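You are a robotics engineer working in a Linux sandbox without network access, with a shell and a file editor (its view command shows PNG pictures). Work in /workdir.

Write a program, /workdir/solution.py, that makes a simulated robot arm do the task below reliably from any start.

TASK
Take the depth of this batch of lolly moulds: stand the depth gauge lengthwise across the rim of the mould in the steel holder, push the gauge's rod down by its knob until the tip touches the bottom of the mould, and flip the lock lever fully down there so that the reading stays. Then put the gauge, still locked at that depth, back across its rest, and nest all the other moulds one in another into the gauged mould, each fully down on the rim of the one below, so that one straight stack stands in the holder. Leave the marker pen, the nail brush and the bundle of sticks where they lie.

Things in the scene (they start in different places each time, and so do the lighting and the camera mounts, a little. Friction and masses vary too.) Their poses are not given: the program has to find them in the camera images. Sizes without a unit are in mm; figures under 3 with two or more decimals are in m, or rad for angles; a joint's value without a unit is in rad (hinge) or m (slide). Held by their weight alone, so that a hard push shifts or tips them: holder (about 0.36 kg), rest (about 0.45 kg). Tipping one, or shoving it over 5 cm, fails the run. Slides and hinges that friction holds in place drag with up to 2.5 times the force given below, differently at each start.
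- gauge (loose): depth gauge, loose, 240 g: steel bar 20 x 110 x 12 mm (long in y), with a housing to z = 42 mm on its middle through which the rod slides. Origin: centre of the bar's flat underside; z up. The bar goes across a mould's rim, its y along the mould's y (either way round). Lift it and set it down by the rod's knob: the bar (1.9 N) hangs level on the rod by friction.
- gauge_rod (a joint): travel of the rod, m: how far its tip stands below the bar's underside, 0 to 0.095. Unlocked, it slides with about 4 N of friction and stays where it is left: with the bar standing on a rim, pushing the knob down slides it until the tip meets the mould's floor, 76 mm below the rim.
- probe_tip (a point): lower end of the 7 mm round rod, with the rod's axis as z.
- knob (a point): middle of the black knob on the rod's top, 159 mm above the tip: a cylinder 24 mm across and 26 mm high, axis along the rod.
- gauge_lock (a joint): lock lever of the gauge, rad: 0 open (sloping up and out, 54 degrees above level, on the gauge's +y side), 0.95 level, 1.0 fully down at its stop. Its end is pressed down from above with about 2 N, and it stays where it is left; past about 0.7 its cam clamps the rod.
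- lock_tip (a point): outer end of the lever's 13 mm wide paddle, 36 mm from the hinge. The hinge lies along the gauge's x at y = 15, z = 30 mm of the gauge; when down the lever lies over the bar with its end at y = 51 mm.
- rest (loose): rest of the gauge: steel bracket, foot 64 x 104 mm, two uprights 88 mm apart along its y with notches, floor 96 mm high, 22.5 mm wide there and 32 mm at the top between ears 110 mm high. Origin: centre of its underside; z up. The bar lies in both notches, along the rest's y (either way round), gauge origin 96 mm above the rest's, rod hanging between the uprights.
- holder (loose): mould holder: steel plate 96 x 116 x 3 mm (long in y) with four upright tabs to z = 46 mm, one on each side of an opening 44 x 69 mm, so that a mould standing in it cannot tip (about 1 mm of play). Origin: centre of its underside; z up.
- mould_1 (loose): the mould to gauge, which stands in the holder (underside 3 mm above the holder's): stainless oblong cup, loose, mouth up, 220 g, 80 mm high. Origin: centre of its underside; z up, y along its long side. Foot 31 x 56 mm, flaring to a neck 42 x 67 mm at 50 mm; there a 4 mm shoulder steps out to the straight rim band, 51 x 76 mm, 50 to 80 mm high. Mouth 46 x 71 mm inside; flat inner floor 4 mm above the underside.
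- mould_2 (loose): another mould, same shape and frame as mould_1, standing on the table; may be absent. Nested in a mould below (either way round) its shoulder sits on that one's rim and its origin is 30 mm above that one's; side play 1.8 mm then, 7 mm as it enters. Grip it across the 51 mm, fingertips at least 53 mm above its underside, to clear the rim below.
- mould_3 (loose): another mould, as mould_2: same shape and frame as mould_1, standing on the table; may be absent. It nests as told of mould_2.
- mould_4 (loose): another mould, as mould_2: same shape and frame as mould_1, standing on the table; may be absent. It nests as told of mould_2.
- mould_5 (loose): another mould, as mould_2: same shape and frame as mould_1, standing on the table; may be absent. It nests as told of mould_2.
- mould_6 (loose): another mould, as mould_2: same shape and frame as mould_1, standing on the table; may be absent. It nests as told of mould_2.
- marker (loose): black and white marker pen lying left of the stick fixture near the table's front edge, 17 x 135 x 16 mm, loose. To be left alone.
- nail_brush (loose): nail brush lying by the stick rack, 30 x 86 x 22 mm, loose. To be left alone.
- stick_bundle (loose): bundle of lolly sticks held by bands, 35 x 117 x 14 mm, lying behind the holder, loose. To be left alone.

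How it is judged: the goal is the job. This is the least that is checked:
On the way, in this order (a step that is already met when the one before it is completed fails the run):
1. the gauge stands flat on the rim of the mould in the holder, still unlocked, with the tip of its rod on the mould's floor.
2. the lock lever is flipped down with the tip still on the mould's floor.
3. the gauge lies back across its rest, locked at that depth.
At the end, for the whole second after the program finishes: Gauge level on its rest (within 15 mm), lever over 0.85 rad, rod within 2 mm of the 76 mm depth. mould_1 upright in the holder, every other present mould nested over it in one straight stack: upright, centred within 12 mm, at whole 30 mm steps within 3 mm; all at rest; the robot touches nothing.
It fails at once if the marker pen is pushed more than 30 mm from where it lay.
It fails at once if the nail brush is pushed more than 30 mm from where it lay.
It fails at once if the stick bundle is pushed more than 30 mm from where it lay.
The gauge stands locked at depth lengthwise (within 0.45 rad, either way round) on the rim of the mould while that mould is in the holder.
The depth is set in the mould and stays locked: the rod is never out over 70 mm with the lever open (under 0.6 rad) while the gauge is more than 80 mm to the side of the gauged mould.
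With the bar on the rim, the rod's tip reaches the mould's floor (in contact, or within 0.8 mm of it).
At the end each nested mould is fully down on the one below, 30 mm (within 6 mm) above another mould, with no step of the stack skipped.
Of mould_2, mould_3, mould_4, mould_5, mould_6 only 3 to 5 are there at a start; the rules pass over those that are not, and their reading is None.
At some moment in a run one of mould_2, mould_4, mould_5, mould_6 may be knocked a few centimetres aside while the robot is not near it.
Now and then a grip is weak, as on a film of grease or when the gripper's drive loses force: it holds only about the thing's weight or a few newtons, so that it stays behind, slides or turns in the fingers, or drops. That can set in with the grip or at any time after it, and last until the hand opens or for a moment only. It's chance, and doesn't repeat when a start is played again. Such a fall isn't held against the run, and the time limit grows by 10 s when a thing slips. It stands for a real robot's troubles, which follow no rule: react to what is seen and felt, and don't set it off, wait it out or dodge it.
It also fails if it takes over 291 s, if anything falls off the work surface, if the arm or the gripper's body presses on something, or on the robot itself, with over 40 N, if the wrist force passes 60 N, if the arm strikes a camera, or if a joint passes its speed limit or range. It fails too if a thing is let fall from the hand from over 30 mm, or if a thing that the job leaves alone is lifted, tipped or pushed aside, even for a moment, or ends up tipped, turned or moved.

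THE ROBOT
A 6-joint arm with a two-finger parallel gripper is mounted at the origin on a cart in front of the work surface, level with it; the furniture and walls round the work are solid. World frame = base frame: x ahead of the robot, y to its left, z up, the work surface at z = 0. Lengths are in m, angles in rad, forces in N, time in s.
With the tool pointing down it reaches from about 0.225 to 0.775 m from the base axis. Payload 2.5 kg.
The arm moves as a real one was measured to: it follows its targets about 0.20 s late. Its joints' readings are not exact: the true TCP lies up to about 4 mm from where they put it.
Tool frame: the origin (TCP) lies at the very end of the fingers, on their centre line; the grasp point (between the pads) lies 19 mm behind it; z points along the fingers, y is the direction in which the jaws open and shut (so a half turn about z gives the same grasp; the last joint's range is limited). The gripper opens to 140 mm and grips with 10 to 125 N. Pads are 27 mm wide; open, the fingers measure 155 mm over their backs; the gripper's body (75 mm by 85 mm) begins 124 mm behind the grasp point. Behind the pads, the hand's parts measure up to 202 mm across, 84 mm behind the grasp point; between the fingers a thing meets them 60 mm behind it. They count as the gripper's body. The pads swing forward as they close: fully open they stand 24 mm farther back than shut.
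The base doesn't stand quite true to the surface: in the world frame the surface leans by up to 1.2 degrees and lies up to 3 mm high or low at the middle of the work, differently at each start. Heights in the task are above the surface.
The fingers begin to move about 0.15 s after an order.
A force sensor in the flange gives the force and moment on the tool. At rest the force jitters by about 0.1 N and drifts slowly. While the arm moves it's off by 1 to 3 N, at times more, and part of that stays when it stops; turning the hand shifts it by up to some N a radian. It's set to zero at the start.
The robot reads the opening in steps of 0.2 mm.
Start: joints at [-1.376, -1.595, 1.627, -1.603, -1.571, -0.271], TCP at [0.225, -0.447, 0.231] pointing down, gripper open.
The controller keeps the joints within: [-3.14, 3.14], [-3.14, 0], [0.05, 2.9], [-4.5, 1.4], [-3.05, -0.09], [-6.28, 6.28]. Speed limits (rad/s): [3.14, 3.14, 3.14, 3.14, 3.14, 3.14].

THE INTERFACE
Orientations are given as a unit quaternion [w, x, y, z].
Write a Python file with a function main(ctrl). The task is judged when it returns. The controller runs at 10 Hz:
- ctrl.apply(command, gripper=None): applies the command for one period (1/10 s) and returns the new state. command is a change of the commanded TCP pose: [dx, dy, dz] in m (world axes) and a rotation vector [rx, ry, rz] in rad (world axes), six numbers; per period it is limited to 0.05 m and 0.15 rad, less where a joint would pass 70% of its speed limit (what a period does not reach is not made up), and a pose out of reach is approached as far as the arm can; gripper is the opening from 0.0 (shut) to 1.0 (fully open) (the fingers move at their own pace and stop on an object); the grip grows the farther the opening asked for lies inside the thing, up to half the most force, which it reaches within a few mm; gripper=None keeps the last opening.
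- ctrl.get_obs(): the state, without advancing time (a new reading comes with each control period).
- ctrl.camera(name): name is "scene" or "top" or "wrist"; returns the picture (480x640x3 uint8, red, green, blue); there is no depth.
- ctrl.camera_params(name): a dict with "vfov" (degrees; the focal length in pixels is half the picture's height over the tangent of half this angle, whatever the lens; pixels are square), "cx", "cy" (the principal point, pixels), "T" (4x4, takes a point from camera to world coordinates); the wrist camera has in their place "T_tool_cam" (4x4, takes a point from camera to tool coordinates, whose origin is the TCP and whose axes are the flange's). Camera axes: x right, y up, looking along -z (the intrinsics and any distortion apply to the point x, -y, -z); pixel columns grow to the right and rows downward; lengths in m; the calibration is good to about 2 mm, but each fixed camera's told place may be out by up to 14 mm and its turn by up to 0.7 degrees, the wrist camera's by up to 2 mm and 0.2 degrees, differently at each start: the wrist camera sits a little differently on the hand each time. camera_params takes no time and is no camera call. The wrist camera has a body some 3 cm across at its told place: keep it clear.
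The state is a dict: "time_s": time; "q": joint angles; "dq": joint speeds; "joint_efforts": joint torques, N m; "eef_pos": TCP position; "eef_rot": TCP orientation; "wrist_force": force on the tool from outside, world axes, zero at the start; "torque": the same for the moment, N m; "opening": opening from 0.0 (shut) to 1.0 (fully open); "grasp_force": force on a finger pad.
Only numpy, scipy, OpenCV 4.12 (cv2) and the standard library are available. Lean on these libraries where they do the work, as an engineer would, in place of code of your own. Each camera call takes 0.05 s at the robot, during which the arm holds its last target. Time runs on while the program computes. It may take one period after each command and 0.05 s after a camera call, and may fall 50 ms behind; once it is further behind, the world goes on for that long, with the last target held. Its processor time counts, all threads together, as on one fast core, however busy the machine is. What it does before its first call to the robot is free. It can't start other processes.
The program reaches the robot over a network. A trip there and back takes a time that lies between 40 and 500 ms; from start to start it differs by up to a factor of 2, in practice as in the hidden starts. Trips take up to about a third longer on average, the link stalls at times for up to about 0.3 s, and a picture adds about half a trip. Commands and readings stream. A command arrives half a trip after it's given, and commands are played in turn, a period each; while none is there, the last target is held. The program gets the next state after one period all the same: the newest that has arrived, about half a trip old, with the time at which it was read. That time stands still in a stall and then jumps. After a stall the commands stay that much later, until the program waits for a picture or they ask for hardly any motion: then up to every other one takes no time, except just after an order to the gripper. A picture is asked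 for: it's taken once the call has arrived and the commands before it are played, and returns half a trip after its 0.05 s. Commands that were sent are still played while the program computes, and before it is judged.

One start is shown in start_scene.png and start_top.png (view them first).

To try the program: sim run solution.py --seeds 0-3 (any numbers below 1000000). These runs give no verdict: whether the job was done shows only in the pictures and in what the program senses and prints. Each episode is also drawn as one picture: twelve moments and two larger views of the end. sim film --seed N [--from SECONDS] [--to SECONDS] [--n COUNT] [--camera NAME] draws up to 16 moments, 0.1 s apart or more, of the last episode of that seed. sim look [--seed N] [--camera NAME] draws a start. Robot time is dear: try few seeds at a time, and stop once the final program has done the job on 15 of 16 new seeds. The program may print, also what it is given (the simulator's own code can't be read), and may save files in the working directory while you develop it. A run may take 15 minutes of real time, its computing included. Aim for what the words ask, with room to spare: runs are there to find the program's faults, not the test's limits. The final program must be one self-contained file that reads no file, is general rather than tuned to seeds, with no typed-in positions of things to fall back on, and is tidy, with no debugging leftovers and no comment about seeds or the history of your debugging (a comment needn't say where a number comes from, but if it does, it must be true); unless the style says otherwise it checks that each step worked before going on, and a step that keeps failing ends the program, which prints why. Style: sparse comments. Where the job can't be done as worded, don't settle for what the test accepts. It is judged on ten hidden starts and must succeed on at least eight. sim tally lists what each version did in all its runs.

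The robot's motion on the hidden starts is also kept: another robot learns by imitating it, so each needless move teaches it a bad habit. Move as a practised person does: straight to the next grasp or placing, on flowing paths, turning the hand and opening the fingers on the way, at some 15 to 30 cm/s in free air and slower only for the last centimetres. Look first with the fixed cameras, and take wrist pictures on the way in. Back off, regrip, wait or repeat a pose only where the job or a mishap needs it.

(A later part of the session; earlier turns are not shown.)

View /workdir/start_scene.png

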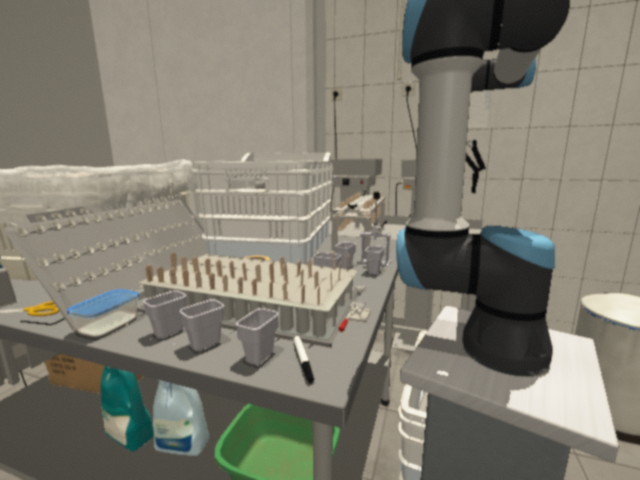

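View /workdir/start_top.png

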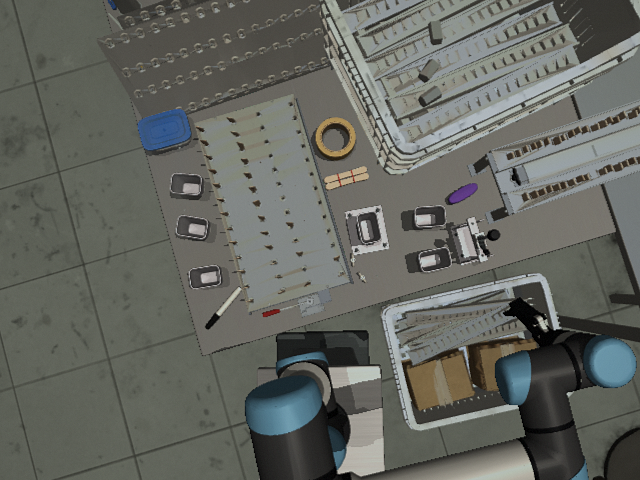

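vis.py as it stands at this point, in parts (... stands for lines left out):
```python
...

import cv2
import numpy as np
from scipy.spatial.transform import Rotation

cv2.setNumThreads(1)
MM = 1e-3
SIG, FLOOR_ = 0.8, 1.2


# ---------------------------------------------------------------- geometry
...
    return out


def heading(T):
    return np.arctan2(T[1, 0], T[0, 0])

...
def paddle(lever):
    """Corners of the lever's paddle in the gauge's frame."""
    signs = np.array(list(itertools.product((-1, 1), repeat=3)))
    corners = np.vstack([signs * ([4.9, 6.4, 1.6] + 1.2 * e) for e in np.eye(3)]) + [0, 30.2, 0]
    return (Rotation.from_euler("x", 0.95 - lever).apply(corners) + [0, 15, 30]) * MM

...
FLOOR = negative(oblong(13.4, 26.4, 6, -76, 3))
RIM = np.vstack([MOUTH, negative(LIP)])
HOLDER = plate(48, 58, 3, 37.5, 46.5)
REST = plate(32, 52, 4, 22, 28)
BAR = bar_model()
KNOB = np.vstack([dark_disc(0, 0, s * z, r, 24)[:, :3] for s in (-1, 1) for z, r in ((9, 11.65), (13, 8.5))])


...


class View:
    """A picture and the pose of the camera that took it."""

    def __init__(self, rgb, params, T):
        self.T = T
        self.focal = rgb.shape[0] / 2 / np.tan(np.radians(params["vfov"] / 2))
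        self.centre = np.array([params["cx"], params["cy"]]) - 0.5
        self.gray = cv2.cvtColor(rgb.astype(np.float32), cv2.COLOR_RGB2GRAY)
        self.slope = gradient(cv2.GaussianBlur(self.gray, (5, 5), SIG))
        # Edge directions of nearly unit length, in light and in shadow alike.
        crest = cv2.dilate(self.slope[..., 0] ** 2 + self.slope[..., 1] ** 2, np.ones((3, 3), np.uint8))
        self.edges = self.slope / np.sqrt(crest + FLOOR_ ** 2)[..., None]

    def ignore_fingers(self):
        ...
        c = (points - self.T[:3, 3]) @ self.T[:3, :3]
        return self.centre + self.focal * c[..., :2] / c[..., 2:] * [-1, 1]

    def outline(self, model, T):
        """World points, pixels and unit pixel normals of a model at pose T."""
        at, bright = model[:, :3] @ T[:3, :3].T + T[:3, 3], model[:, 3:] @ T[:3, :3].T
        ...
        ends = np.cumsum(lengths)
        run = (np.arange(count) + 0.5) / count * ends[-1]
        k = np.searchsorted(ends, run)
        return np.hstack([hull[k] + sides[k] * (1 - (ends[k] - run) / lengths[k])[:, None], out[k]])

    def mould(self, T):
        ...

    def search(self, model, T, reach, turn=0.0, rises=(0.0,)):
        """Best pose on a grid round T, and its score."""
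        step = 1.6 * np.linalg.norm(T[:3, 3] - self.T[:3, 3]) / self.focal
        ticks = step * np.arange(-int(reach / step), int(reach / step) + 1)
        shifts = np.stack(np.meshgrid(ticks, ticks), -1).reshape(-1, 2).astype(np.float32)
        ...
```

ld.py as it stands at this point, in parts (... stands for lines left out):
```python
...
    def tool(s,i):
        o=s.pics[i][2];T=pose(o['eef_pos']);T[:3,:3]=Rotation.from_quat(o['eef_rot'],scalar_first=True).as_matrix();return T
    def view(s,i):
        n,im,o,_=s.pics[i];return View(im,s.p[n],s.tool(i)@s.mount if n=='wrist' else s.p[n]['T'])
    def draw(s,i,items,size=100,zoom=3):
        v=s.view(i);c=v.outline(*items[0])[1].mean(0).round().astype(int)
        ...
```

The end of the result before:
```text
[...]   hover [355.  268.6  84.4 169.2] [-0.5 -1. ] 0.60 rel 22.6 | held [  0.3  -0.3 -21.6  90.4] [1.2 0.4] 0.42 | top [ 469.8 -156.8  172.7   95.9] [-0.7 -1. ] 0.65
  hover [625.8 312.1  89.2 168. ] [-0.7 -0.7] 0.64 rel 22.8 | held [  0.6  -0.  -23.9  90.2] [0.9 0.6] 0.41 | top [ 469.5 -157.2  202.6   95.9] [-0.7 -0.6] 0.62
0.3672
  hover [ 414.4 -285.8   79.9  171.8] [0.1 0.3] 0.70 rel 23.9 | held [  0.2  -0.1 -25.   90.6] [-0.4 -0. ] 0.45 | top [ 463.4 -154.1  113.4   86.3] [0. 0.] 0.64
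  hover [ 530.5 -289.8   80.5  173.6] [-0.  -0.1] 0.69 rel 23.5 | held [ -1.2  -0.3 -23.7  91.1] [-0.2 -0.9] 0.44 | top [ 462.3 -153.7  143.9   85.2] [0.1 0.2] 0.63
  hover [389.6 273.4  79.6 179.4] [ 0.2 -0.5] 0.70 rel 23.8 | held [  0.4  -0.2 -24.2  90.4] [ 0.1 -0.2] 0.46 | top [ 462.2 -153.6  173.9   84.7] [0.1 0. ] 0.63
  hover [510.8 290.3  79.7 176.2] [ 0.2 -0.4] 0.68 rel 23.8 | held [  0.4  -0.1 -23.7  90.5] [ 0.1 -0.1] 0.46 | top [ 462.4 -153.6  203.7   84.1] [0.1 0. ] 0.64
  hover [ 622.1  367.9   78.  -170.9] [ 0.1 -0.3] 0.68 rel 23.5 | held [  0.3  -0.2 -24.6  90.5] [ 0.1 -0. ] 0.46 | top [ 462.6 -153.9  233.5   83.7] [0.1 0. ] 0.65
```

```bash
cd /workdir; cat > drop.py <<'E'

def _drop_main(ctrl):
    J=Job(ctrl);arm=J.arm;J.survey();J.approach_gauge()
    J.nest_yaw=nearest(heading(J.rim)+np.pi/2,arm.hand[3],np.pi)
    rng=np.random.default_rng(int(J.holder[0,3]*1e4))
    def drop(path,at,w):
        tr=trajectory([arm.hand,*path],[FAST]*len(path),0,0,.03);k=int(len(tr)*at)
        for i,h in enumerate(tr):
            if i==k: arm.set_gap(w+.002)
            arm.step(h)
        arm.hold(5)
    xy=J.knob[:2,3];J.grip_knob(xy,arm.hand[3]);c=J.rim[2,3]+.175
    drop([at_height(arm.hand,c),hand_at(J.rim[:2,3],c,J.nest_yaw)],rng.uniform(.4,.7),.024);arm.look()
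    arm.set_gap(.07);arm.go(at_height(arm.hand,.3),J.park);arm.arrive(.002);arm.overview()
    for g in [m for m in J.moulds if m[1,3]>0]:
        J.grip_mould(g);c=.246;at=rng.uniform(.3,.8);print(at)
        drop([at_height(arm.hand,c),hand_at(J.rim[:2,3],c,J.nest_yaw)],at,.051);arm.look()
    arm.go(at_height(arm.hand,.3),J.park);arm.arrive(.002);arm.overview();arm.ctrl.camera('scene')
main=_drop_main
E
python3 - <<'E'
j=open('job.py').read()
j=j.replace("view = arm.look()\n        x, y = guess","view = arm.look().ignore_fingers()\n        x, y = guess")
open('job.py','w').write(j)
E
sh mk.sh; cat solution.py drop.py wrap.py > dev2.py; time sim run dev2.py --seeds 4,6,8,9 | grep -v "^    \(mould\|survey\|hover\)"
```

```text
seed 4: ran (41.07 s, 0.3 s of it while the program computed)
  peaks (forces smoothed over 0.04 s; joint_speed as a share of its limit): {'wrist_N': 13.32, 'joint_speed': 0.55}
  printed:
    key 0.3983_-0.0190
    0.44091398213183625
    0.5090492788364447
    0.36547407289904255
seed 6: ran (40.04 s, 0.46 s of it while the program computed)
  peaks (forces smoothed over 0.04 s; joint_speed as a share of its limit): {'wrist_N': 17.86, 'joint_speed': 0.57}
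  printed:
    key 0.3838_-0.0474
    0.4095892735788365
    0.36845169558744006
    0.6332878607648453
seed 8: ran (41.64 s, 0.38 s of it while the program computed)
  peaks (forces smoothed over 0.04 s; joint_speed as a share of its limit): {'wrist_N': 14.83, 'joint_speed': 0.55}
  printed:
    key 0.3672_-0.0203
    0.45859615039554286
    0.6329305304653057
    0.36368444094703506
seed 9: ran (39.98 s, 0.5 s of it while the program computed)
  peaks (forces smoothed over 0.04 s; joint_speed as a share of its limit): {'wrist_N': 12.6, 'joint_speed': 0.58}
  printed:
    key 0.3809_-0.0151
    0.7625544713182677
    0.3717354891258423
    0.5582754898539093
seed 4 drawn, picture: /workdir/pics/film_26_4.png
seed 6 drawn, picture: /workdir/pics/film_26_6.png
seed 8 drawn, picture: /workdir/pics/film_26_8.png
seed 9 drawn, picture: /workdir/pics/film_26_9.png
4 run

real	2m49.800s
user	0m0.044s
sys	0m0.020s
```

```bash
cd /workdir; mkdir -p data/drop; python3 - <<'E'
from ld import *
import shutil
r=[]
for k in ('0.3983','0.3838','0.3672','0.3809'):
    R=Run(k);shutil.copy(glob.glob(f'data/r_{k}*')[0],'data/drop/')
    t=[p for p in R.pics if p[0]=='top'][-1][1];r.append(cv2.resize(t[120:340,150:520,::-1],None,fx=2.7,fy=2.7,interpolation=cv2.INTER_CUBIC))
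grid(r,2)
E
```

View /workdir/m.png

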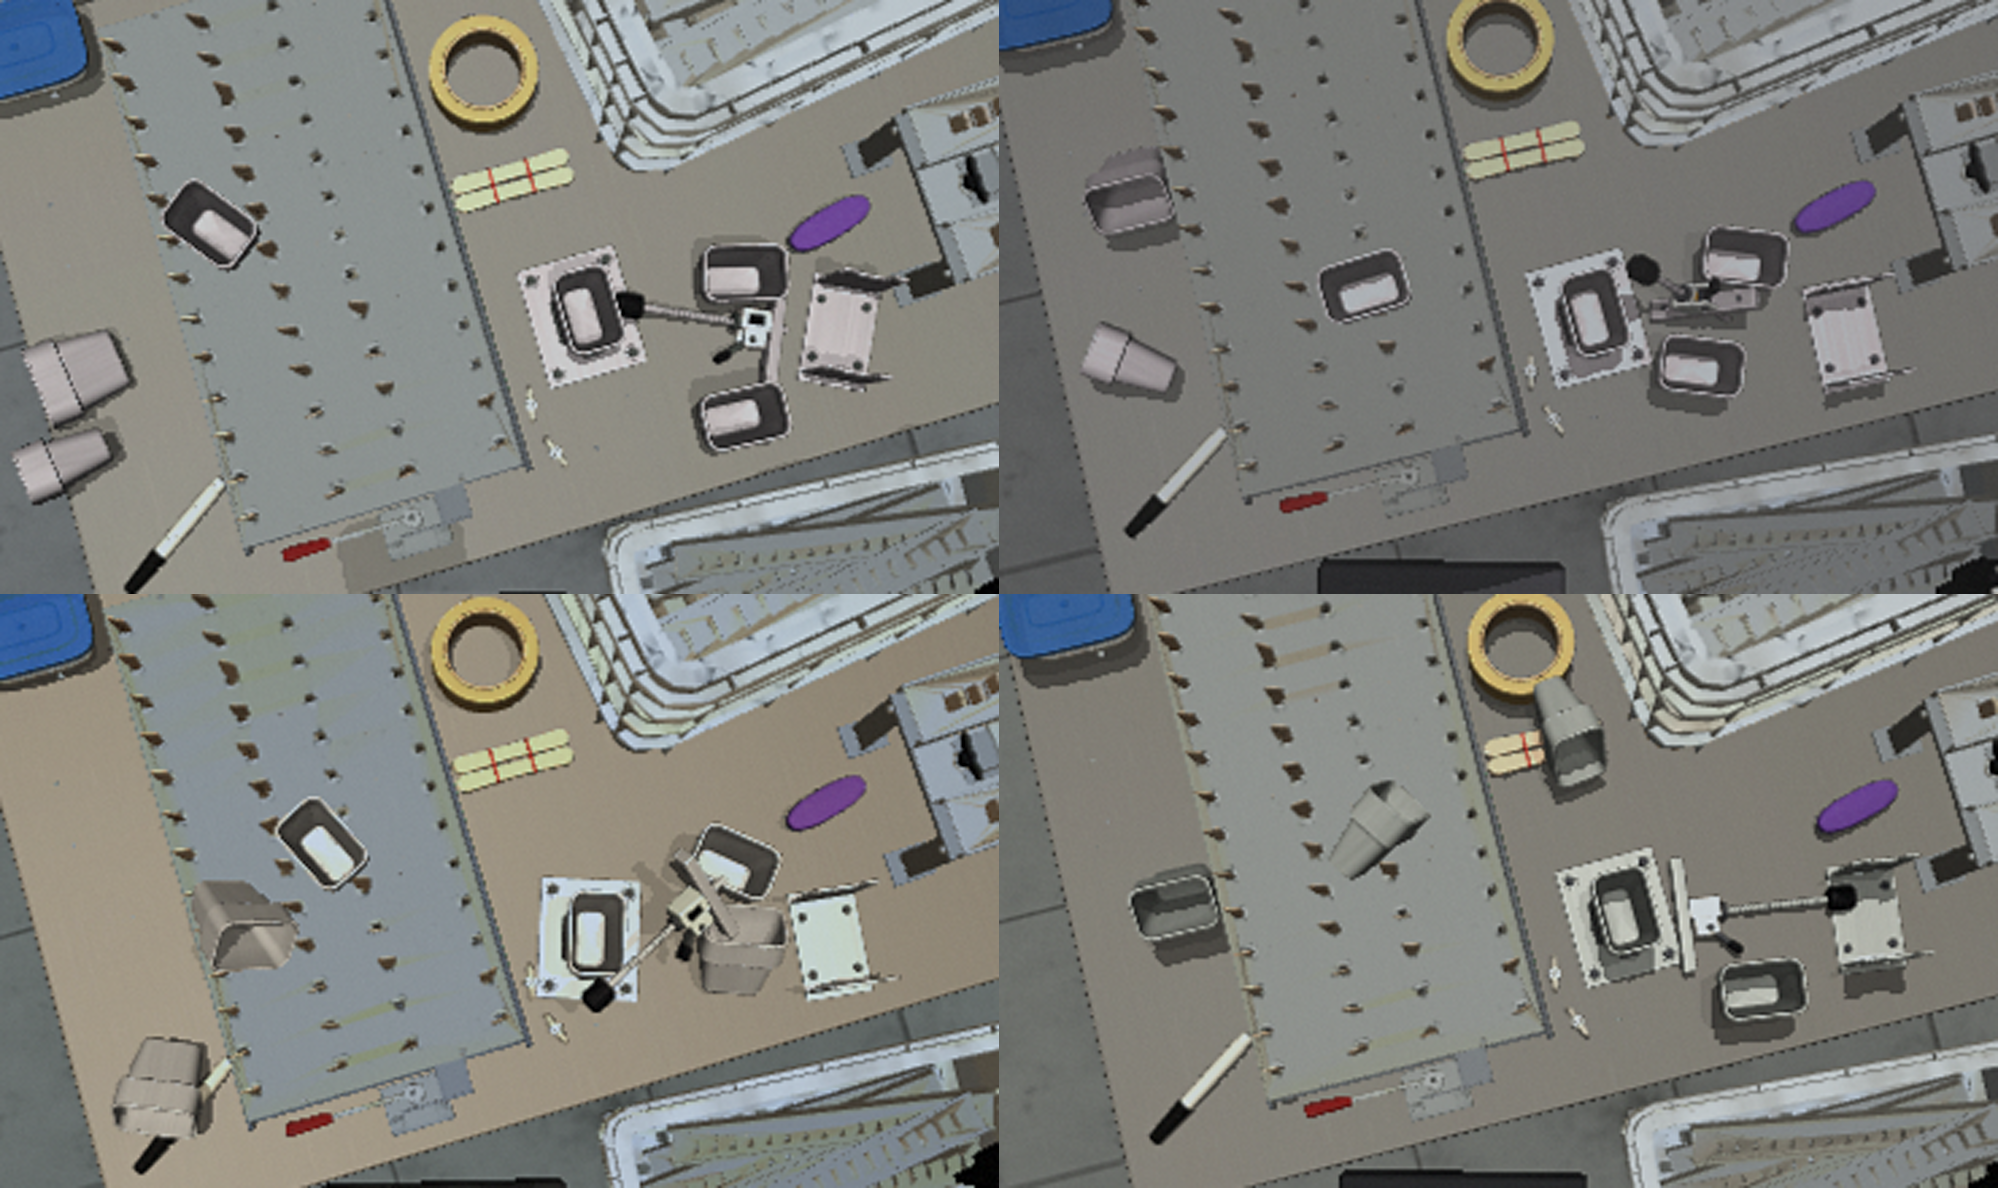

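```bash
cd /workdir; python3 - <<'E'
s=open('vis.py').read()
s=s.replace("SIG, FLOOR_ = 0.8, 1.2\n","").replace("(5, 5), SIG","(5, 5), 0.8").replace("FLOOR_ ** 2","1.5")
s=s.replace("((9, 11.65), (13, 8.5))","((9, 12), (13, 9))").replace("[4.9, 6.4, 1.6] + 1.2 * e","[5.3, 6.7, 1.9] + 1.2 * e")
s=s.replace("REST = plate(32, 52, 4, 22, 28)","REST = plate(32, 52, 2.5, 22, 28)")
s=s.replace('''        return np.hstack([hull[k] + sides[k] * (1 - (ends[k] - run) / lengths[k])[:, None], out[k]])''',
'''        points = hull[k] + sides[k] * (1 - (ends[k] - run) / lengths[k])[:, None]
        return np.hstack([points - self.glow * self.pixel(T) * out[k], out[k]])''')
s=s.replace('''"""A picture and the pose of the camera that took it."""

    def __init__(self, rgb, params, T):
        self.T = T
''','''"""A picture and its camera's pose; glow is how many pixels blur takes off a dark shape's outline."""

    def __init__(self, rgb, params, T, glow=0.0):
        self.T, self.glow = T, glow
''')
s=s.replace('''    def outline(self''','''    def pixel(self, T):
        return np.linalg.norm(T[:3, 3] - self.T[:3, 3]) / self.focal

    def outline(self''')
s=s.replace("step = 1.6 * np.linalg.norm(T[:3, 3] - self.T[:3, 3]) / self.focal","step = 1.6 * self.pixel(T)")
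s=s.replace('''def heading(T):''','''def up(T, dz):
    return moved(T, [0, 0, dz, 0, 0, 0])


def heading(T):''')
open('vis.py','w').write(s)

j=open('job.py').read()
j=j[:j.index('    def grip(self, width)')]
j+='''    def grip(self, width):
        """Close on a thing this wide; from now on losing it raises Slipped."""
        for _ in range(2):
            self.set_gap(width - 13 * MM)
            self.empty_gap = width - 9 * MM
            for _ in range(10):
                self.hold()
                if self.obs["grasp_force"] > FIRM_GRIP and self.gap < width + 3 * MM:
                    return
            self.open(width + 12 * MM)
        raise Slipped("the grip did not become firm")

    def look(self):
        rgb = self.ctrl.camera("wrist")
        self.obs, self.speed = self.ctrl.get_obs(), 0.0
        return View(rgb, self.lens, self.tool() @ self.mount, glow=0.6)

    def overview(self):
        params = self.ctrl.camera_params("top")
        self.speed = 0.0
        return View(self.ctrl.camera("top"), params, params["T"])

    def calibrate(self):
        """Correct the wrist camera's place from where it sees the wide open fingertips."""
        view, model = View(self.ctrl.camera("wrist"), self.lens, self.mount), open_fingers_model()
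        T, score = locate(view, model, np.eye(4), 5 * MM, 0, [2 * MM, 2 * MM, MM, 0, 0, 0.002])
        if score > 0.7:
            self.mount = np.linalg.inv(T) @ self.mount


# ---------------------------------------------------------------- the job

KNOB_GRIP, MOULD_GRIP = 19 * MM, 24 * MM  # how far the TCP reaches past the knob's middle and a mould's rim
KNOB_GAP, MOULD_GAP, FINGER_THICKNESS = 48 * MM, 72 * MM, 11 * MM
LEVER_STOP = 33.7 * MM  # the shut fingertips on the lever at its stop, above the bar's underside
CLUTTER_HEIGHT, LOOK_HEIGHT = 0.165, 0.085
MOST_MISHAPS = 8


def hand_for(held, target):
    """The hand pose that brings a thing, held at this pose in the tool frame, to the target."""
    yaw, pitch, _ = Rotation.from_matrix(target[:3, :3] @ held[:3, :3].T).as_euler("ZYX")
    hand = hand_at(target[:2, 3], target[2, 3], yaw, pitch)
    hand[:3] -= hand_frame(hand)[:3, :3] @ held[:3, 3]
    return hand


def finger_room(hand, gap, moulds):
    """The least distance from the fingers, opened to gap, to any of the moulds."""
    reach = np.linspace(gap / 2, gap / 2 + FINGER_THICKNESS, 3)
    points = np.array([(x, s * y, 0, 1) for x in (-14 * MM, 0, 14 * MM) for y in reach for s in (-1, 1)])
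    points = points @ hand_frame(hand).T
    beyond = [np.abs(points @ np.linalg.inv(T).T)[:, :2] - [MOULD_WIDTH / 2, MOULD_LENGTH / 2] for T in moulds]
    return min((b.max(1).min() for b in beyond), default=1.0)


class Job:
    def __init__(self, ctrl):
        self.arm = Arm(ctrl)
        self.park = self.arm.hand
        self.mishaps = 0
        self.moulds = []
        self.top_error = np.zeros(6)

    def run(self):
        self.survey()
        self.take_depth()
        self.stack_moulds()
        self.arm.go(raised(self.arm.hand, 0.06))
        self.arm.arrive(5 * MM)

    def report(self, what):
        print(f"{self.arm.obs['time_s']:5.1f} s: {what}")

    def mishap(self, what):
        self.report(what)
        self.mishaps += 1
        if self.mishaps > MOST_MISHAPS:
            raise Failure(f"too many mishaps, the last being that {what}")

    # Looking from above

    def survey(self):
        top = self.arm.overview()
        self.arm.calibrate()
        self.holder, score = find_holder(top)
        if score < 0.6:
            raise Failure("the holder is not to be seen")
        self.gauge = find_gauge(top)
        self.rest = up(self.gauge, -NOTCH_HEIGHT)
        self.moulds = [T for T, _ in self.loose_moulds(top)][:5]
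        self.report(f"found the gauge, the holder and {len(self.moulds)} loose moulds")

    def loose_moulds(self, top, heights=(MOULD_HEIGHT,)):
        seen = [(moved(T, self.top_error), score) for T, score in find_moulds(top, heights)]
        return [(T, score) for T, score in seen if apart(T, self.holder) > 0.06 and apart(T, self.rest) > 0.055]

    def update_moulds(self):
        """Follow moulds that were knocked aside; those that the arm hides are kept as they were."""
        seen = self.loose_moulds(self.arm.overview())
        distances = np.array([[min(apart(T, known), 0.075) for known in self.moulds] for T, _ in seen])
        distances = distances.reshape(len(seen), len(self.moulds))
        matches = {i: k for i, k in zip(*linear_sum_assignment(distances)) if distances[i, k] < 0.075}
        for i, (T, score) in enumerate(seen):
            if i in matches:
                self.moulds[matches[i]] = T
            elif score > 0.56:
                self.moulds.append(T)

    # The gauge

    def take_depth(self):
        arm = self.arm
        self.approach_gauge()
        at_depth = locked = False
        while not (locked and self.base is self.notch):
            try:
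                if not at_depth:
                    self.grip_knob()
                    met = self.push_rod()
                    self.release_gauge()
                    at_depth = met and self.stands_at_depth(self.rim, 0.3)
                    if not at_depth:
                        self.mishap("the gauge does not stand with its tip on the floor")
                elif not locked:
                    locked = self.press_lever()
                    if not locked:
                        self.mishap("the lever did not go down to its stop")
                        self.refind_gauge()
                        at_depth = self.stands_at_depth(self.rim, 0.3)
                else:
                    self.grip_knob()
                    self.return_gauge()
                    self.release_gauge()
            except Slipped as slip:
                self.mishap(f"the gauge slipped: {slip}")
                arm.open(KNOB_GAP)
                self.refind_gauge()
        if not (self.lever_down and self.stands_at_depth(self.notch, 0.15)):
            raise Failure("the gauge does not lie on its rest locked at the mould's depth")
        self.report("the gauge lies on its rest, locked at the mould's depth")

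    def stands_at_depth(self, base, skew):
        turn = nearest(heading(self.gauge) - heading(base), 0, np.pi)
        rod = self.knob[2, 3] - base[2, 3] - (KNOB_TO_TIP - DEPTH)
        return self.base is base and abs(turn) < skew and abs(rod) < 8 * MM

    def approach_gauge(self):
        """Come over the gauge, the camera on its lever's side, and from there measure it and all round it."""
        arm = self.arm
        over = hand_at(self.gauge[:2, 3], 0.285, nearest(heading(self.gauge) + np.pi / 2, arm.hand[3]))
        arm.set_gap(KNOB_GAP + 8 * MM)
        arm.go(at_height(0.7 * over + 0.3 * arm.hand, 0.3), over, blend=0.1)
        arm.arrive(3 * MM)
        view = arm.look()
        holder, score = locate(view, HOLDER, self.holder, 0.03, 0.06)
        if score > 0.4:
            self.top_error[:2] = holder[:2, 3] - self.holder[:2, 3]
            self.holder = holder
        self.moulds = [moved(T, self.top_error) for T in self.moulds]
        self.rim, rim_score = locate_rim(view, up(self.holder, MOULD_HEIGHT + 3 * MM), 3 * MM, 0,
                                         freedom=UPRIGHT * [1, 1, 0.2, 0, 0, 1])
        self.rest, rest_score = locate(view, REST, moved(self.rest, self.top_error), 0.015, 0.15)
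        self.notch = up(self.rest, NOTCH_HEIGHT)
        if min(rim_score, rest_score) < 0.3:
            raise Failure("the wrist camera does not see the rest and the mould in the holder")
        if not self.see_gauge(view, self.notch, np.arange(100, 161, 10) * MM):
            raise Failure("the wrist camera does not see the gauge on its rest")
        # The surface leans, so the notches lie between the rest's foot and the knob.
        self.notch[:2, 3] += 0.4 * (self.knob[:2, 3] - self.rest[:2, 3])

    def see_gauge(self, view, base, knob_heights):
        """Measure the gauge if it stands on base with its knob about one of these heights above it."""
        knob, knob_score = locate_knob(view, base, knob_heights)
        guess = pose([*knob[:2, 3], base[2, 3]], self.arm.hand[3] - np.pi / 2)
        gauge, lever, paddle_score = locate_paddle(view, guess, 0.6)
        if knob_score < 0.7 or paddle_score < 0.65:
            return False
        self.base, self.knob, self.gauge, self.lever_down = base, knob, gauge, lever == LEVER_DOWN
        return True

    def bases(self):
        return sorted((self.rim, self.notch), key=lambda base: apart(base, self.arm.tool()))

    def release_gauge(self):
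        self.arm.open(KNOB_GAP)
        if not self.see_gauge(self.arm.look(), self.bases()[0], [KNOB_TO_TIP - DEPTH]):
            self.refind_gauge()

    def refind_gauge(self):
        arm = self.arm
        for base in self.bases():
            over = hand_at(base[:2, 3], base[2, 3] + KNOB_TO_TIP + 0.03, nearest(heading(base) + np.pi / 2, arm.hand[3], np.pi))
            arm.go(at_height(arm.hand, over[2]), over)
            arm.arrive(2 * MM)
            if self.see_gauge(arm.look(), base, np.arange(80, 161, 10) * MM):
                return
        raise Failure("the gauge has fallen: it stands neither on its rest nor on the mould")

    def grip_knob(self):
        arm = self.arm
        xy = self.knob[:2, 3]
        if self.base is self.notch:  # centred over the notches, so that the pads right the rod without shoving the rest
            across = self.notch[:2, 0]
            xy = xy + across * np.clip(across @ (self.notch[:2, 3] - xy), -3 * MM, 3 * MM)
        grip = hand_at(xy, self.knob[2, 3] - KNOB_GRIP, nearest(heading(self.gauge) + np.pi / 2, arm.hand[3]))
        if arm.hand[2] > grip[2] + 0.04:
            arm.go(raised(grip, 0.035), grip, speeds=[FAST, NEAR])
        else:
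            arm.go(grip, speeds=NEAR)
        arm.arrive(10 * MM)
        arm.grip(KNOB_WIDTH)

    def push_rod(self):
        """Stand the gauge on the rim and push the knob on down; whether the tip met the floor."""
        arm, rim = self.arm, self.rim
        if self.lever_down:
            raise Failure("the rod is locked before it is at the mould's depth")
        reach = KNOB_TO_TIP - KNOB_GRIP
        floor = hand_at(rim[:2, 3], rim[2, 3] - DEPTH + reach, nearest(heading(rim) + np.pi / 2, arm.hand[3], np.pi))
        landing = rim[2, 3] + arm.hand[2] - self.gauge[2, 3]
        carry = landing + 0.015 if self.base is rim else max(rim[2, 3] + reach, arm.hand[2]) + 0.035
        arm.go(at_height(arm.hand, carry), at_height(floor, carry), at_height(floor, landing + 0.012),
               speeds=[0.15, FAST, NEAR], end_speed=0.05, blend=0.025)
        free = np.mean(arm.pushes)
        slow_from = floor[2] + 6 * MM
        if not arm.go(at_height(floor, slow_from), speeds=0.05, end_speed=CREEP, stop=lambda: arm.push > free + 4):
            slow_from += max(0, arm.height - landing)  # an early landing means that the knob slid in the fingers
            if arm.hand[2] > slow_from and arm.lower([at_height(floor, slow_from)], 0.05, free + 22):
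                return True
        return arm.lower([raised(floor, -10 * MM)], CREEP, free + 17)

    def press_lever(self):
        """Flip the lever down with the shut fingertips, following its arc; whether it went to its stop."""
        arm, gauge = self.arm, self.gauge
        underside = self.knob[2, 3] - (KNOB_TO_TIP - DEPTH)
        yaw = nearest(heading(gauge) + np.pi / 2, arm.hand[3])

        def on_paddle(lever):
            slope = 0.95 - lever
            out = min(15 + 38 * np.cos(slope), 50) * MM
            return hand_at(gauge[:2, 3] + out * gauge[:2, 1], underside + LEVER_STOP + 36 * MM * np.sin(slope), yaw)

        ready, stop = raised(on_paddle(0), 9 * MM), on_paddle(0.95)
        if arm.hand[2] > ready[2] + 0.02:
            arm.go(at_height(ready, arm.hand[2]), ready, blend=0.01)
        else:
            arm.go(ready, speeds=NEAR)
        arm.set_gap(0)
        arm.hold(2)
        free = np.mean(arm.pushes)
        arm.go(*map(on_paddle, (0, 0.25, 0.5, 0.75)), raised(stop, 4 * MM), speeds=[0.06] + [0.035] * 4, end_speed=CREEP)
        met = arm.lower([raised(stop, -7 * MM)], CREEP, free + 10)
        stop_height = arm.height
        clear = at_height(stop, self.knob[2, 3] - KNOB_GRIP + 2 * MM)
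        arm.go(raised(clear, -0.012), speeds=NEAR, end_speed=NEAR)
        arm.set_gap(KNOB_GAP)
        arm.go(clear, speeds=NEAR)
        arm.open(KNOB_GAP)
        view = arm.look()
        seen, score = locate(view, view.silhouette(paddle(LEVER_DOWN), gauge, 32), gauge, 4 * MM, 0, SLIDING)
        if not met or abs(stop_height - stop[2]) > 4 * MM or score < 0.65:
            return False
        self.knob[:2, 3] += seen[:2, 3] - gauge[:2, 3]
        self.rim[2, 3] = stop_height - LEVER_STOP
        self.rim[:] = locate_rim(view.ignore_fingers(), self.rim, 2 * MM, 0, freedom=SLIDING + [0, 0, 0, 0, 0, 0.01])[0]
        return True

    def return_gauge(self):
        arm = self.arm
        held = np.linalg.inv(arm.tool()) @ up(self.gauge, 0)
        held[:3, 3] = 0, 0, KNOB_TO_TIP - DEPTH - KNOB_GRIP
        target = pose(self.notch[:3, 3], nearest(heading(self.notch), heading(self.gauge), np.pi))
        seat = self.unwound(hand_for(held, target))
        carry = self.rim[2, 3] + KNOB_TO_TIP - KNOB_GRIP + 0.035
        arm.go(at_height(arm.hand, max(carry, arm.hand[2] + 0.035)), at_height(seat, carry), raised(seat, 0.045),
               speeds=[0.2, FAST, 0.15], blend=0.025)
        arm.arrive(6 * MM)
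        seen, score = locate_held_gauge(arm.look(), arm.tool() @ held)
        if score > 0.45:
            seat = self.unwound(hand_for(np.linalg.inv(arm.tool()) @ seen, target))
        arm.lower([raised(seat, 0.016), raised(seat, 4 * MM), raised(seat, -8 * MM)], [NEAR, 0.035, CREEP],
                  np.mean(arm.pushes) + 5)

    def unwound(self, hand):
        hand[3] = nearest(hand[3], self.arm.hand[3])
        return hand

    # The moulds

    def stack_moulds(self):
        arm = self.arm
        self.nest_yaw = nearest(heading(self.rim) + np.pi / 2, arm.hand[3], np.pi)
        self.update_moulds()
        nested = lost = 0
        while self.moulds:
            self.moulds.sort(key=lambda T: apart(T, self.rim))
            mould = self.moulds.pop(0)
            try:
                mould = self.approach_mould(mould)
                self.grip_mould(mould)
                self.nest_mould()
            except Slipped as slip:
                self.mishap(f"a mould slipped: {slip}")
                arm.open(MOULD_GAP)
                if apart(arm.tool(), mould) < 0.04:
                    self.moulds.append(mould)
                    continue
            except Missing:
                self.mishap("a mould is not where it stood")
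                lost += not self.refind_mould()
                continue
            if apart(arm.tool(), self.rim) < 0.04 and self.settle_mould():
                nested += 1
                self.report(f"mould {nested} is nested")
                self.update_moulds()
            else:
                lost += not self.refind_mould()
        if lost or nested < 3:
            raise Failure(f"{nested} moulds are nested, but another is lost or does not stand upright")

    def refind_mould(self):
        """Clear the top camera's view and list the standing moulds anew; whether the lost one is among them."""
        arm = self.arm
        clear = max(arm.hand[2], self.rim[2, 3] + 0.08, 0.26)
        arm.go(at_height(arm.hand, clear), at_height(self.park, clear))
        arm.arrive(0.01)
        others = len(self.moulds)
        self.moulds = [T for T, _ in self.loose_moulds(arm.overview(), MOULD_HEIGHT + np.arange(5) * 0.033)]
        return len(self.moulds) > others

    def approach_mould(self, guess):
        """Come over the mould and measure it; once more from above it, if it has moved."""
        arm = self.arm
        swing = np.arctan2(guess[1, 3], guess[0, 3]) - np.arctan2(self.rim[1, 3], self.rim[0, 3])
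        yaw = self.nest_yaw + max(swing, 0.5)
        arm.set_gap(MOULD_GAP)
        for above in (LOOK_HEIGHT, LOOK_HEIGHT - 0.02, LOOK_HEIGHT - 0.02):
            yaw = nearest(heading(guess) + np.pi / 2, yaw, np.pi)
            over = hand_at(guess[:2, 3], guess[2, 3] + above, yaw)
            distance = apart(hand_frame(over), arm.tool())
            if distance > 0.08:
                clear = max(arm.hand[2] + 0.05, over[2] + 0.02, CLUTTER_HEIGHT + 0.035 if distance > 0.25 else 0)
                arm.go(at_height(arm.hand, clear), at_height(over, clear), over)
            else:
                arm.go(at_height(arm.hand, max(arm.hand[2], over[2])), over)
            arm.arrive(6 * MM)
            mould, score = locate_mould(arm.look().ignore_fingers(), guess, [*self.moulds, self.rim])
            if score > CLEARLY_SEEN:
                return mould
            if score < FAINTLY_SEEN:
                break
            guess = pose([*mould[:2, 3], guess[2, 3]], heading(mould))
        raise Missing

    def grip_mould(self, mould):
        """Grip it across its width or, if a neighbour leaves the fingers no room there, across its length."""
        arm = self.arm
        grips = []
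        for width, turn, spare in ((MOULD_WIDTH, np.pi / 2, MOULD_GAP - MOULD_WIDTH), (MOULD_WIDTH, np.pi / 2, 9 * MM),
                                   (MOULD_LENGTH, 0, 10 * MM)):
            hand = hand_at(mould[:2, 3], mould[2, 3] - MOULD_GRIP, nearest(heading(mould) + turn, arm.hand[3], np.pi))
            grips.append((min(finger_room(hand, width + spare, [*self.moulds, self.rim]), 4 * MM), width, spare, hand))
        best = max(grips, key=lambda grip: grip[0])
        _, self.width, spare, grip = best
        arm.set_gap(self.width + spare)
        if best is grips[0] and mould[2, 3] < MOULD_HEIGHT + 0.02:
            arm.go(raised(grip, 0.04), grip, speeds=[FAST, 0.12])
            arm.arrive(12 * MM)
        else:
            arm.go(raised(grip, 0.035))
            arm.arrive(2 * MM)
            if arm.lower([grip], 0.012, np.mean(arm.pushes) + 6) and arm.height > grip[2] + 0.012:
                raise Slipped("a finger met something beside it")
        arm.grip(self.width)
        self.held = np.linalg.inv(arm.tool()) @ mould
        self.held[1, 3] = 0

    def seat_pose(self):
        """The hand pose that puts the held mould's shoulder on the stack's rim."""
        hand = hand_for(self.held @ pose((0, 0, -STACK_STEP)), self.rim)
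        if abs(nearest(hand[3] - self.nest_yaw, 0)) > np.pi / 2:
            hand = hand_for(self.held @ pose((0, 0, -STACK_STEP), np.pi), self.rim)
        return self.unwound(hand)

    def nest_mould(self):
        """Carry the held mould over the stack, lower it until it is felt to sit, and let go."""
        arm = self.arm
        neck = MOULD_HEIGHT - STACK_STEP
        entry = raised(self.seat_pose(), neck + 0.016)
        far = apart(hand_frame(entry), arm.tool()) > 0.25
        clear = max(entry[2] + 0.02, arm.hand[2] + 0.06, CLUTTER_HEIGHT + MOULD_HEIGHT if far else 0)
        arm.go(at_height(arm.hand, clear), at_height(entry, clear), entry)
        for careful in (False, True, True):
            arm.arrive(6 * MM)
            seen, score = locate_held_mould(arm.look().ignore_fingers(), arm.tool() @ self.held)
            if score > FAINTLY_SEEN:
                self.held = np.linalg.inv(arm.tool()) @ seen
            seat = self.seat_pose()
            speed = 0.012 if careful or score < FAINTLY_SEEN else 0.12
            met = arm.lower([raised(seat, neck + 5 * MM), raised(seat, 0.012), raised(seat, 3 * MM), raised(seat, -4 * MM)],
                            [NEAR, speed, min(speed, 0.05), CREEP], np.mean(arm.pushes) + 5.5)
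            if not met or arm.height < seat[2] + 4 * MM:
                break
            self.mishap("the mould caught on the way in")
            arm.go(raised(seat, neck + 0.016), speeds=NEAR)
        else:
            raise Failure("a mould does not go into the stack")
        arm.open(self.width + MOULD_GAP - MOULD_WIDTH)

    def settle_mould(self):
        """Whether the mould just let go sits fully down on the stack; one that hangs askew is nested again."""
        arm = self.arm
        for attempt in range(4):
            view = arm.look().ignore_fingers()
            top, score = locate_rim(view, self.rim @ pose((0, 0, STACK_STEP)), 5 * MM, 0.06, np.array([-4, 0, 4]) * MM, LEANING)
            if score > SEEN and abs(top[2, 3] - self.rim[2, 3] - STACK_STEP) < 3.5 * MM:
                self.rim = top
                return True
            if locate_rim(view, self.rim, 4 * MM, 0.05)[1] > SEEN:
                return False
            if attempt == 0:
                arm.hold(5)
                continue
            self.mishap("a mould hangs askew in the stack")
            askew, score = locate_askew_mould(view, self.rim @ pose((0, 0, STACK_STEP)))
            if score < FAINTLY_SEEN:
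                return False
            grip = hand_at(askew[:2, 3], askew[2, 3] - MOULD_GRIP + 4 * MM, arm.hand[3])
            arm.go(grip, speeds=0.05)
            try:
                arm.grip(self.width)
                self.held = np.linalg.inv(arm.tool()) @ askew
                self.nest_mould()
            except Slipped:
                arm.open(self.width + MOULD_GAP - MOULD_WIDTH)
        raise Failure("a mould does not sit down in the stack")


def main(ctrl):
    try:
        Job(ctrl).run()
        print("Done.")
    except Failure as why:
        print(f"Stopped: {why}.")
'''
j=j.replace("class Slipped(Exception):\n    pass\n","class Slipped(Exception):\n    pass\n\n\nclass Missing(Exception):\n    pass\n")
find='''

# ---------------------------------------------------------------- finding things
# A mould's pose is that of the middle of its mouth. A score is the share of a model's edges that show.

MOULD_WIDTH, MOULD_LENGTH, MOULD_HEIGHT, STACK_STEP = 51 * MM, 76 * MM, 80 * MM, 30 * MM
KNOB_WIDTH, KNOB_TO_TIP, DEPTH, NOTCH_HEIGHT = 24 * MM, 159 * MM, 76 * MM, 96 * MM
LEVER_DOWN = 1.0
WORK_AREA = (0.29, 0.74, -0.56, 0.56)
HALF_TURN = np.arange(36) * np.pi / 36
SLIDING = np.array([3 * MM, 3 * MM, 0, 0, 0, 0])
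UPRIGHT = np.array([5 * MM, 5 * MM, 10 * MM, 0, 0, 0.1])
LEANING = UPRIGHT + [0, 0, 0, 0.015, 0.015, 0]
CLEARLY_SEEN, SEEN, FAINTLY_SEEN = 0.5, 0.45, 0.28


def best_of(found):
    return max(found, key=lambda f: f[-1])


def find_holder(top):
    T, score = top.scan(HOLDER, 3 * MM, HALF_TURN, WORK_AREA)[0]
    return up(T, -3 * MM), score


def find_gauge(top):
    found, knob_height = [], 0.23
    for knob, roundness in top.scan(dark_disc(0, 0, 0, 12.5, 24), knob_height, [0], WORK_AREA)[:3]:
        guess = up(knob, NOTCH_HEIGHT - knob_height)
        gauge, score = top.search(np.vstack([BAR, top.silhouette(paddle(0.1), guess, 24)]), guess, 12 * MM, np.pi)
        found.append((gauge, roundness + score))
    gauge = best_of(found)[0]
    return min((gauge, moved(gauge, [0, 0, 0, 0, 0, np.pi])), key=lambda T: top.brightness(paddle(0.1).mean(0), T))


def find_moulds(top, heights):
    seen = [(T, top.rim_likeness(T)) for z in heights for T, _ in top.scan(RIM_LINE, z, HALF_TURN, WORK_AREA, ridges=True)]
    found = []
    for T, score in sorted(seen, key=lambda f: -f[1]):
        if score > 0.46 and all(apart(T, other) > 0.045 for other, _ in found):
            found.append((T, score))
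    return found


def locate(view, model, guess, reach, turn, freedom=UPRIGHT):
    T = view.refine(model, view.search(model, guess, reach, turn)[0], freedom)
    return T, view.score(model, T)


def locate_rim(view, guess, reach, turn, rises=(0.0,), freedom=UPRIGHT):
    T = view.search(view.mould(guess), guess, reach, turn, rises)[0]
    T = view.refine(view.mould(T), T, freedom)
    return T, view.score(view.mould(T), T)


def locate_mould(view, guess, others):
    """The mould standing at the guess or, failing that, the best seen near it that is none of the others."""
    found = [locate_rim(view, guess, 0.014, 0.1, np.array([-5, 5]) * MM, LEANING)]
    if found[0][1] < CLEARLY_SEEN:
        x, y, z = guess[:3, 3]
        for T, _ in view.scan(RIM, z, HALF_TURN, (x - 0.07, x + 0.07, y - 0.07, y + 0.07))[:4]:
            if all(apart(T, other) > 0.03 for other in others):
                found.append(locate_rim(view, T, 8 * MM, 0.08, np.arange(-21, 22, 7) * MM, LEANING))
    return best_of(found)


def locate_held_mould(view, guess):
    """The mould in the fingers, which may have slid or swung in them."""
    freedom = LEANING * [1, 1, 1, 2, 2, 0.2]
    found = [locate_rim(view, guess, 3 * MM, 0, np.array([-3, 0, 3]) * MM, freedom)]
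    if found[0][1] < 0.34:
        jaws = view.T[:3, 0]
        for swing in np.arange(-0.3, 0.31, 0.06):
            found.append(locate_rim(view, moved(guess, [0, 0, 0, *swing * jaws]), 7 * MM, 0, np.arange(-24, 7, 5) * MM, freedom))
    return best_of(found)


def locate_askew_mould(view, seated):
    tilts = np.arange(-0.3, 0.31, 0.1)
    return best_of(locate_rim(view, moved(seated, [0, 0, 0, a, b, 0]), 0.02, 0, np.arange(0, 41, 10) * MM, LEANING * [1, 1, 1, 4, 4, 1])
                   for a in tilts for b in tilts)


def locate_knob(view, base, heights):
    guess = up(base, np.mean(heights))
    T = view.search(view.silhouette(KNOB, guess, 40), guess, 0.016, rises=heights - np.mean(heights))[0]
    model = view.silhouette(KNOB, T, 40)
    T = view.refine(model, T, UPRIGHT * [1, 1, 1, 0, 0, 0])
    return T, view.score(model, T)


def locate_paddle(view, guess, turn):
    """The gauge turned about its rod to where the paddle shows best, the lever's angle, and the score."""
    found = []
    for lever in (0.0, 0.12, 0.25, 0.45, LEVER_DOWN):
        T, score = locate(view, view.silhouette(paddle(lever), guess, 32), guess, 0, turn, [0.5 * MM, 0.5 * MM, 0, 0, 0, 0.1])
        found.append((T, lever, score))
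    return best_of(found)


def locate_held_gauge(view, guess):
    """The locked gauge hanging by its knob, which may have slid or turned in the fingers."""
    knob = view.silhouette(KNOB + [0, 0, KNOB_TO_TIP - DEPTH], guess, 48)
    model = np.vstack([knob[np.abs(knob[:, 4]) > 0.75], view.silhouette(paddle(LEVER_DOWN), guess, 32)])
    T = view.search(model, guess, 3 * MM, 0.5, np.arange(-27, 7, 3) * MM)[0]
    T = view.refine(model, T, UPRIGHT * [0.4, 0.4, 1, 0, 0, 1])
    return T, view.score(model, T)
'''
open('job.py','w').write(find+j)
s=open('vis.py').read()
s=s.replace("from scipy.spatial","from scipy.optimize import linear_sum_assignment\nfrom scipy.spatial")
s=s.replace('''    def outline(self''','''    def brightness(self, point, T):
        return cv2.getRectSubPix(self.gray, (3, 3), tuple(self.project(T[:3, :3] @ point + T[:3, 3]))).mean()

    def outline(self''')
open('vis.py','w').write(s)
l=open('ld.py').read().replace("else s.p[n]['T'])","else s.p[n]['T'],.6 if n=='wrist' else 0)");open('ld.py','w').write(l)
E
sh mk.sh
cat > t.py <<'E'
from ds import *
import time
for fn in sorted(glob.glob('data/s*.pkl')):
    d=pickle.load(open(fn,'rb'));p,im=d['top'];v=View(im,p,p['T']);print(fmt(find_gauge(v)),end='')
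print()
for key in ['0.4017','0.3653','0.3552','0.3587','0.3629']:
    R=Run(key);top=R.view(0);H=find_holder(top)[0];G=find_gauge(top);v=R.view(2);t0=time.process_time()
    h,s=locate(v,HOLDER,H,.03,.06);e=np.r_[h[:2,3]-H[:2,3],0,0,0,0];rim,s2=locate_rim(v,up(h,.083),.003,0,freedom=UPRIGHT*[1,1,.2,0,0,1])
    rest,s3=locate(v,REST,moved(up(G,-.096),e),.015,.15);n=up(rest,.096);k,s4=locate_knob(v,n,np.arange(100,161,10)*MM)
    g,l,s5=locate_paddle(v,pose([*k[:2,3],n[2,3]],heading(R.tool(2))-np.pi/2),.6)
    print(key,round(time.process_time()-t0,2),fmt(h),round(s,2),fmt(rim),round(s2,2),fmt(rest),round(s3,2),fmt(k),round(s4,2),fmt(g),l,round(s5,2),'opposite',round(locate_paddle(v,moved(g,[0,0,0,0,0,np.pi]),.6)[2],2))
    for i in range(3,8):
        o=R.pics[i][2];t=R.tool(i);v=R.view(i);t0=time.process_time()
        if abs(o['opening']*140-48)<5 and o['grasp_force']<1:
            b=rim if apart(t,rim)<.05 else n;k,s4=locate_knob(v,b,[.083]);g,l,s5=locate_paddle(v,pose([*k[:2,3],b[2,3]],heading(t)-np.pi/2),.6)
            print('   see',fmt(k),round(s4,2),fmt(g),l,round(s5,2),round(time.process_time()-t0,2),end=' ')
            if b is rim: T,s=locate_rim(v.ignore_fingers(),pose([*rim[:2,3],k[2,3]-.083],heading(rim)),.002,0,freedom=SLIDING+[0,0,0,0,0,.01]);print(fmt(T),round(s,2),end='')
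            print()
        elif o['opening']*140<25:
            T,s=locate_held_gauge(v,pose(t[:3,3]-[0,0,.064],heading(t)-np.pi/2));print('   held',fmt(np.linalg.inv(t)@T),round(s,2),round(time.process_time()-t0,2))
E
python3 t.py
```

```text
[ 466.  -398.    96.    74.9][ 434.  -390.    96.    78.3][ 446.  -404.    96.    75.5][ 448.  -390.    96.    91.8][ 467.9 -388.    96.    82.2][ 454.  -394.    96.    75.8][ 452.  -392.    96.    96.7][ 488. -390.   96.   97.][ 464.  -410.    96.   105.5][ 482. -390.   96.   80.][ 470.  -385.9   96.    78.1][ 454.  -368.    96.   102.8]
0.4017 0.07 [ 498.3 -145.2   -2.9  104.5] 0.72 [ 498.9 -144.3   78.6  104.7] 0.56 [ 465.  -386.7   -1.7  102.6] 0.48 [ 466.6 -386.   232.9  102.6] 0.91 [ 466.7 -386.    94.3  103.8] 0.0 0.81 opposite 0.3
   see [ 497.1 -145.6  166.9  104.7] 0.9 [ 497.7 -145.3   78.6  106. ] 0.0 0.76 0.07 [ 497.2 -146.4   83.9  104.6] 0.31
   held [-1.   0.  62.  91.4] 0.82 0.11
   see [ 467.5 -385.9  180.6  102.6] 0.89 [ 467.6 -385.8   94.3  101.9] 1.0 0.87 0.05 
0.3653 0.13 [ 485.9 -156.    -1.6  101. ] 0.71 [ 485.4 -156.2   79.7  101.8] 0.62 [ 451.9 -395.7   -9.2   77.9] 0.63 [ 448.4 -398.6  229.6   77.9] 0.87 [ 449.2 -398.6   86.8   74.7] 0.12 0.74 opposite 0.43
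   see [ 482.3 -160.2  163.2  101.8] 0.86 [ 483.4 -160.    79.7  100.1] 0.12 0.79 0.1 [ 483.5 -157.1   80.2  102. ] 0.32
   see [ 485.3 -157.8  163.7  101.8] 0.87 [ 486.6 -157.5   79.7  100.2] 0.12 0.8 0.07 [ 483.5 -157.    80.7  101.8] 0.32
   held [-1.8 -0.4 65.7 89.7] 0.82 0.13
   see [ 451.9 -398.   173.    77.9] 0.86 [ 452.7 -398.1   86.8   78.4] 1.0 0.83 0.07 
0.3552 0.08 [ 485.6 -155.3   -4.2   83.9] 0.72 [ 483.  -156.    79.6   83.9] 0.53 [ 449.5 -393.    -5.5   77.3] 0.69 [ 444.8 -393.1  219.9   77.3] 0.88 [ 444.8 -393.    90.5   76.5] 0.0 0.72 opposite 0.34
   see [ 481.2 -156.6  162.6   83.9] 0.86 [ 480.8 -156.5   79.6   84.4] 0.0 0.76 0.09 [ 481.3 -155.6   79.6   84. ] 0.3
   held [-2.7 -1.1 68.1 90.8] 0.74 0.13
   see [ 448.5 -393.7  174.7   77.3] 0.86 [ 450.  -393.9   90.5   77. ] 1.0 0.76 0.07 
0.3587 0.11 [ 511.2 -149.5   -4.    97.2] 0.74 [ 511.7 -148.6   75.9   97.3] 0.53 [ 454.1 -388.7   -7.3   90. ] 0.61 [ 457.7 -392.8  211.3   90. ] 0.89 [ 456.4 -392.7   88.7   86.6] 0.0 0.81 opposite 0.41
   see [ 508.1 -150.5  161.8   97.3] 0.83 [ 507.5 -150.6   75.9   98.9] 0.0 0.74 0.07 [ 509.4 -151.1   78.8   98.2] 0.35
   held [-1.2 -0.8 63.5 92.2] 0.83 0.15
   see [ 457.2 -392.3  171.8   90. ] 0.88 [ 457.3 -392.2   88.7   87.4] 1.0 0.84 0.08 
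0.3629 0.1 [ 469.6 -152.5   -1.9   93.7] 0.72 [ 468.  -153.9   81.3   95.3] 0.5 [ 471.1 -387.1   -6.3   82.2] 0.53 [ 463.7 -390.7  217.2   82.2] 0.85 [ 465.8 -390.8   89.7   81.4] 0.12 0.74 opposite 0.45
   see [ 465.6 -154.2  165.    95.3] 0.87 [ 465.1 -154.3   81.3   96.8] 0.0 0.75 0.08 [ 466.3 -153.8   82.    95.8] 0.32
   held [-1.5 -1.  66.4 91.1] 0.81 0.14
   see [ 468.7 -390.7  175.3   82.2] 0.87 [ 469.7 -390.9   89.7   80.4] 1.0 0.79 0.09
```

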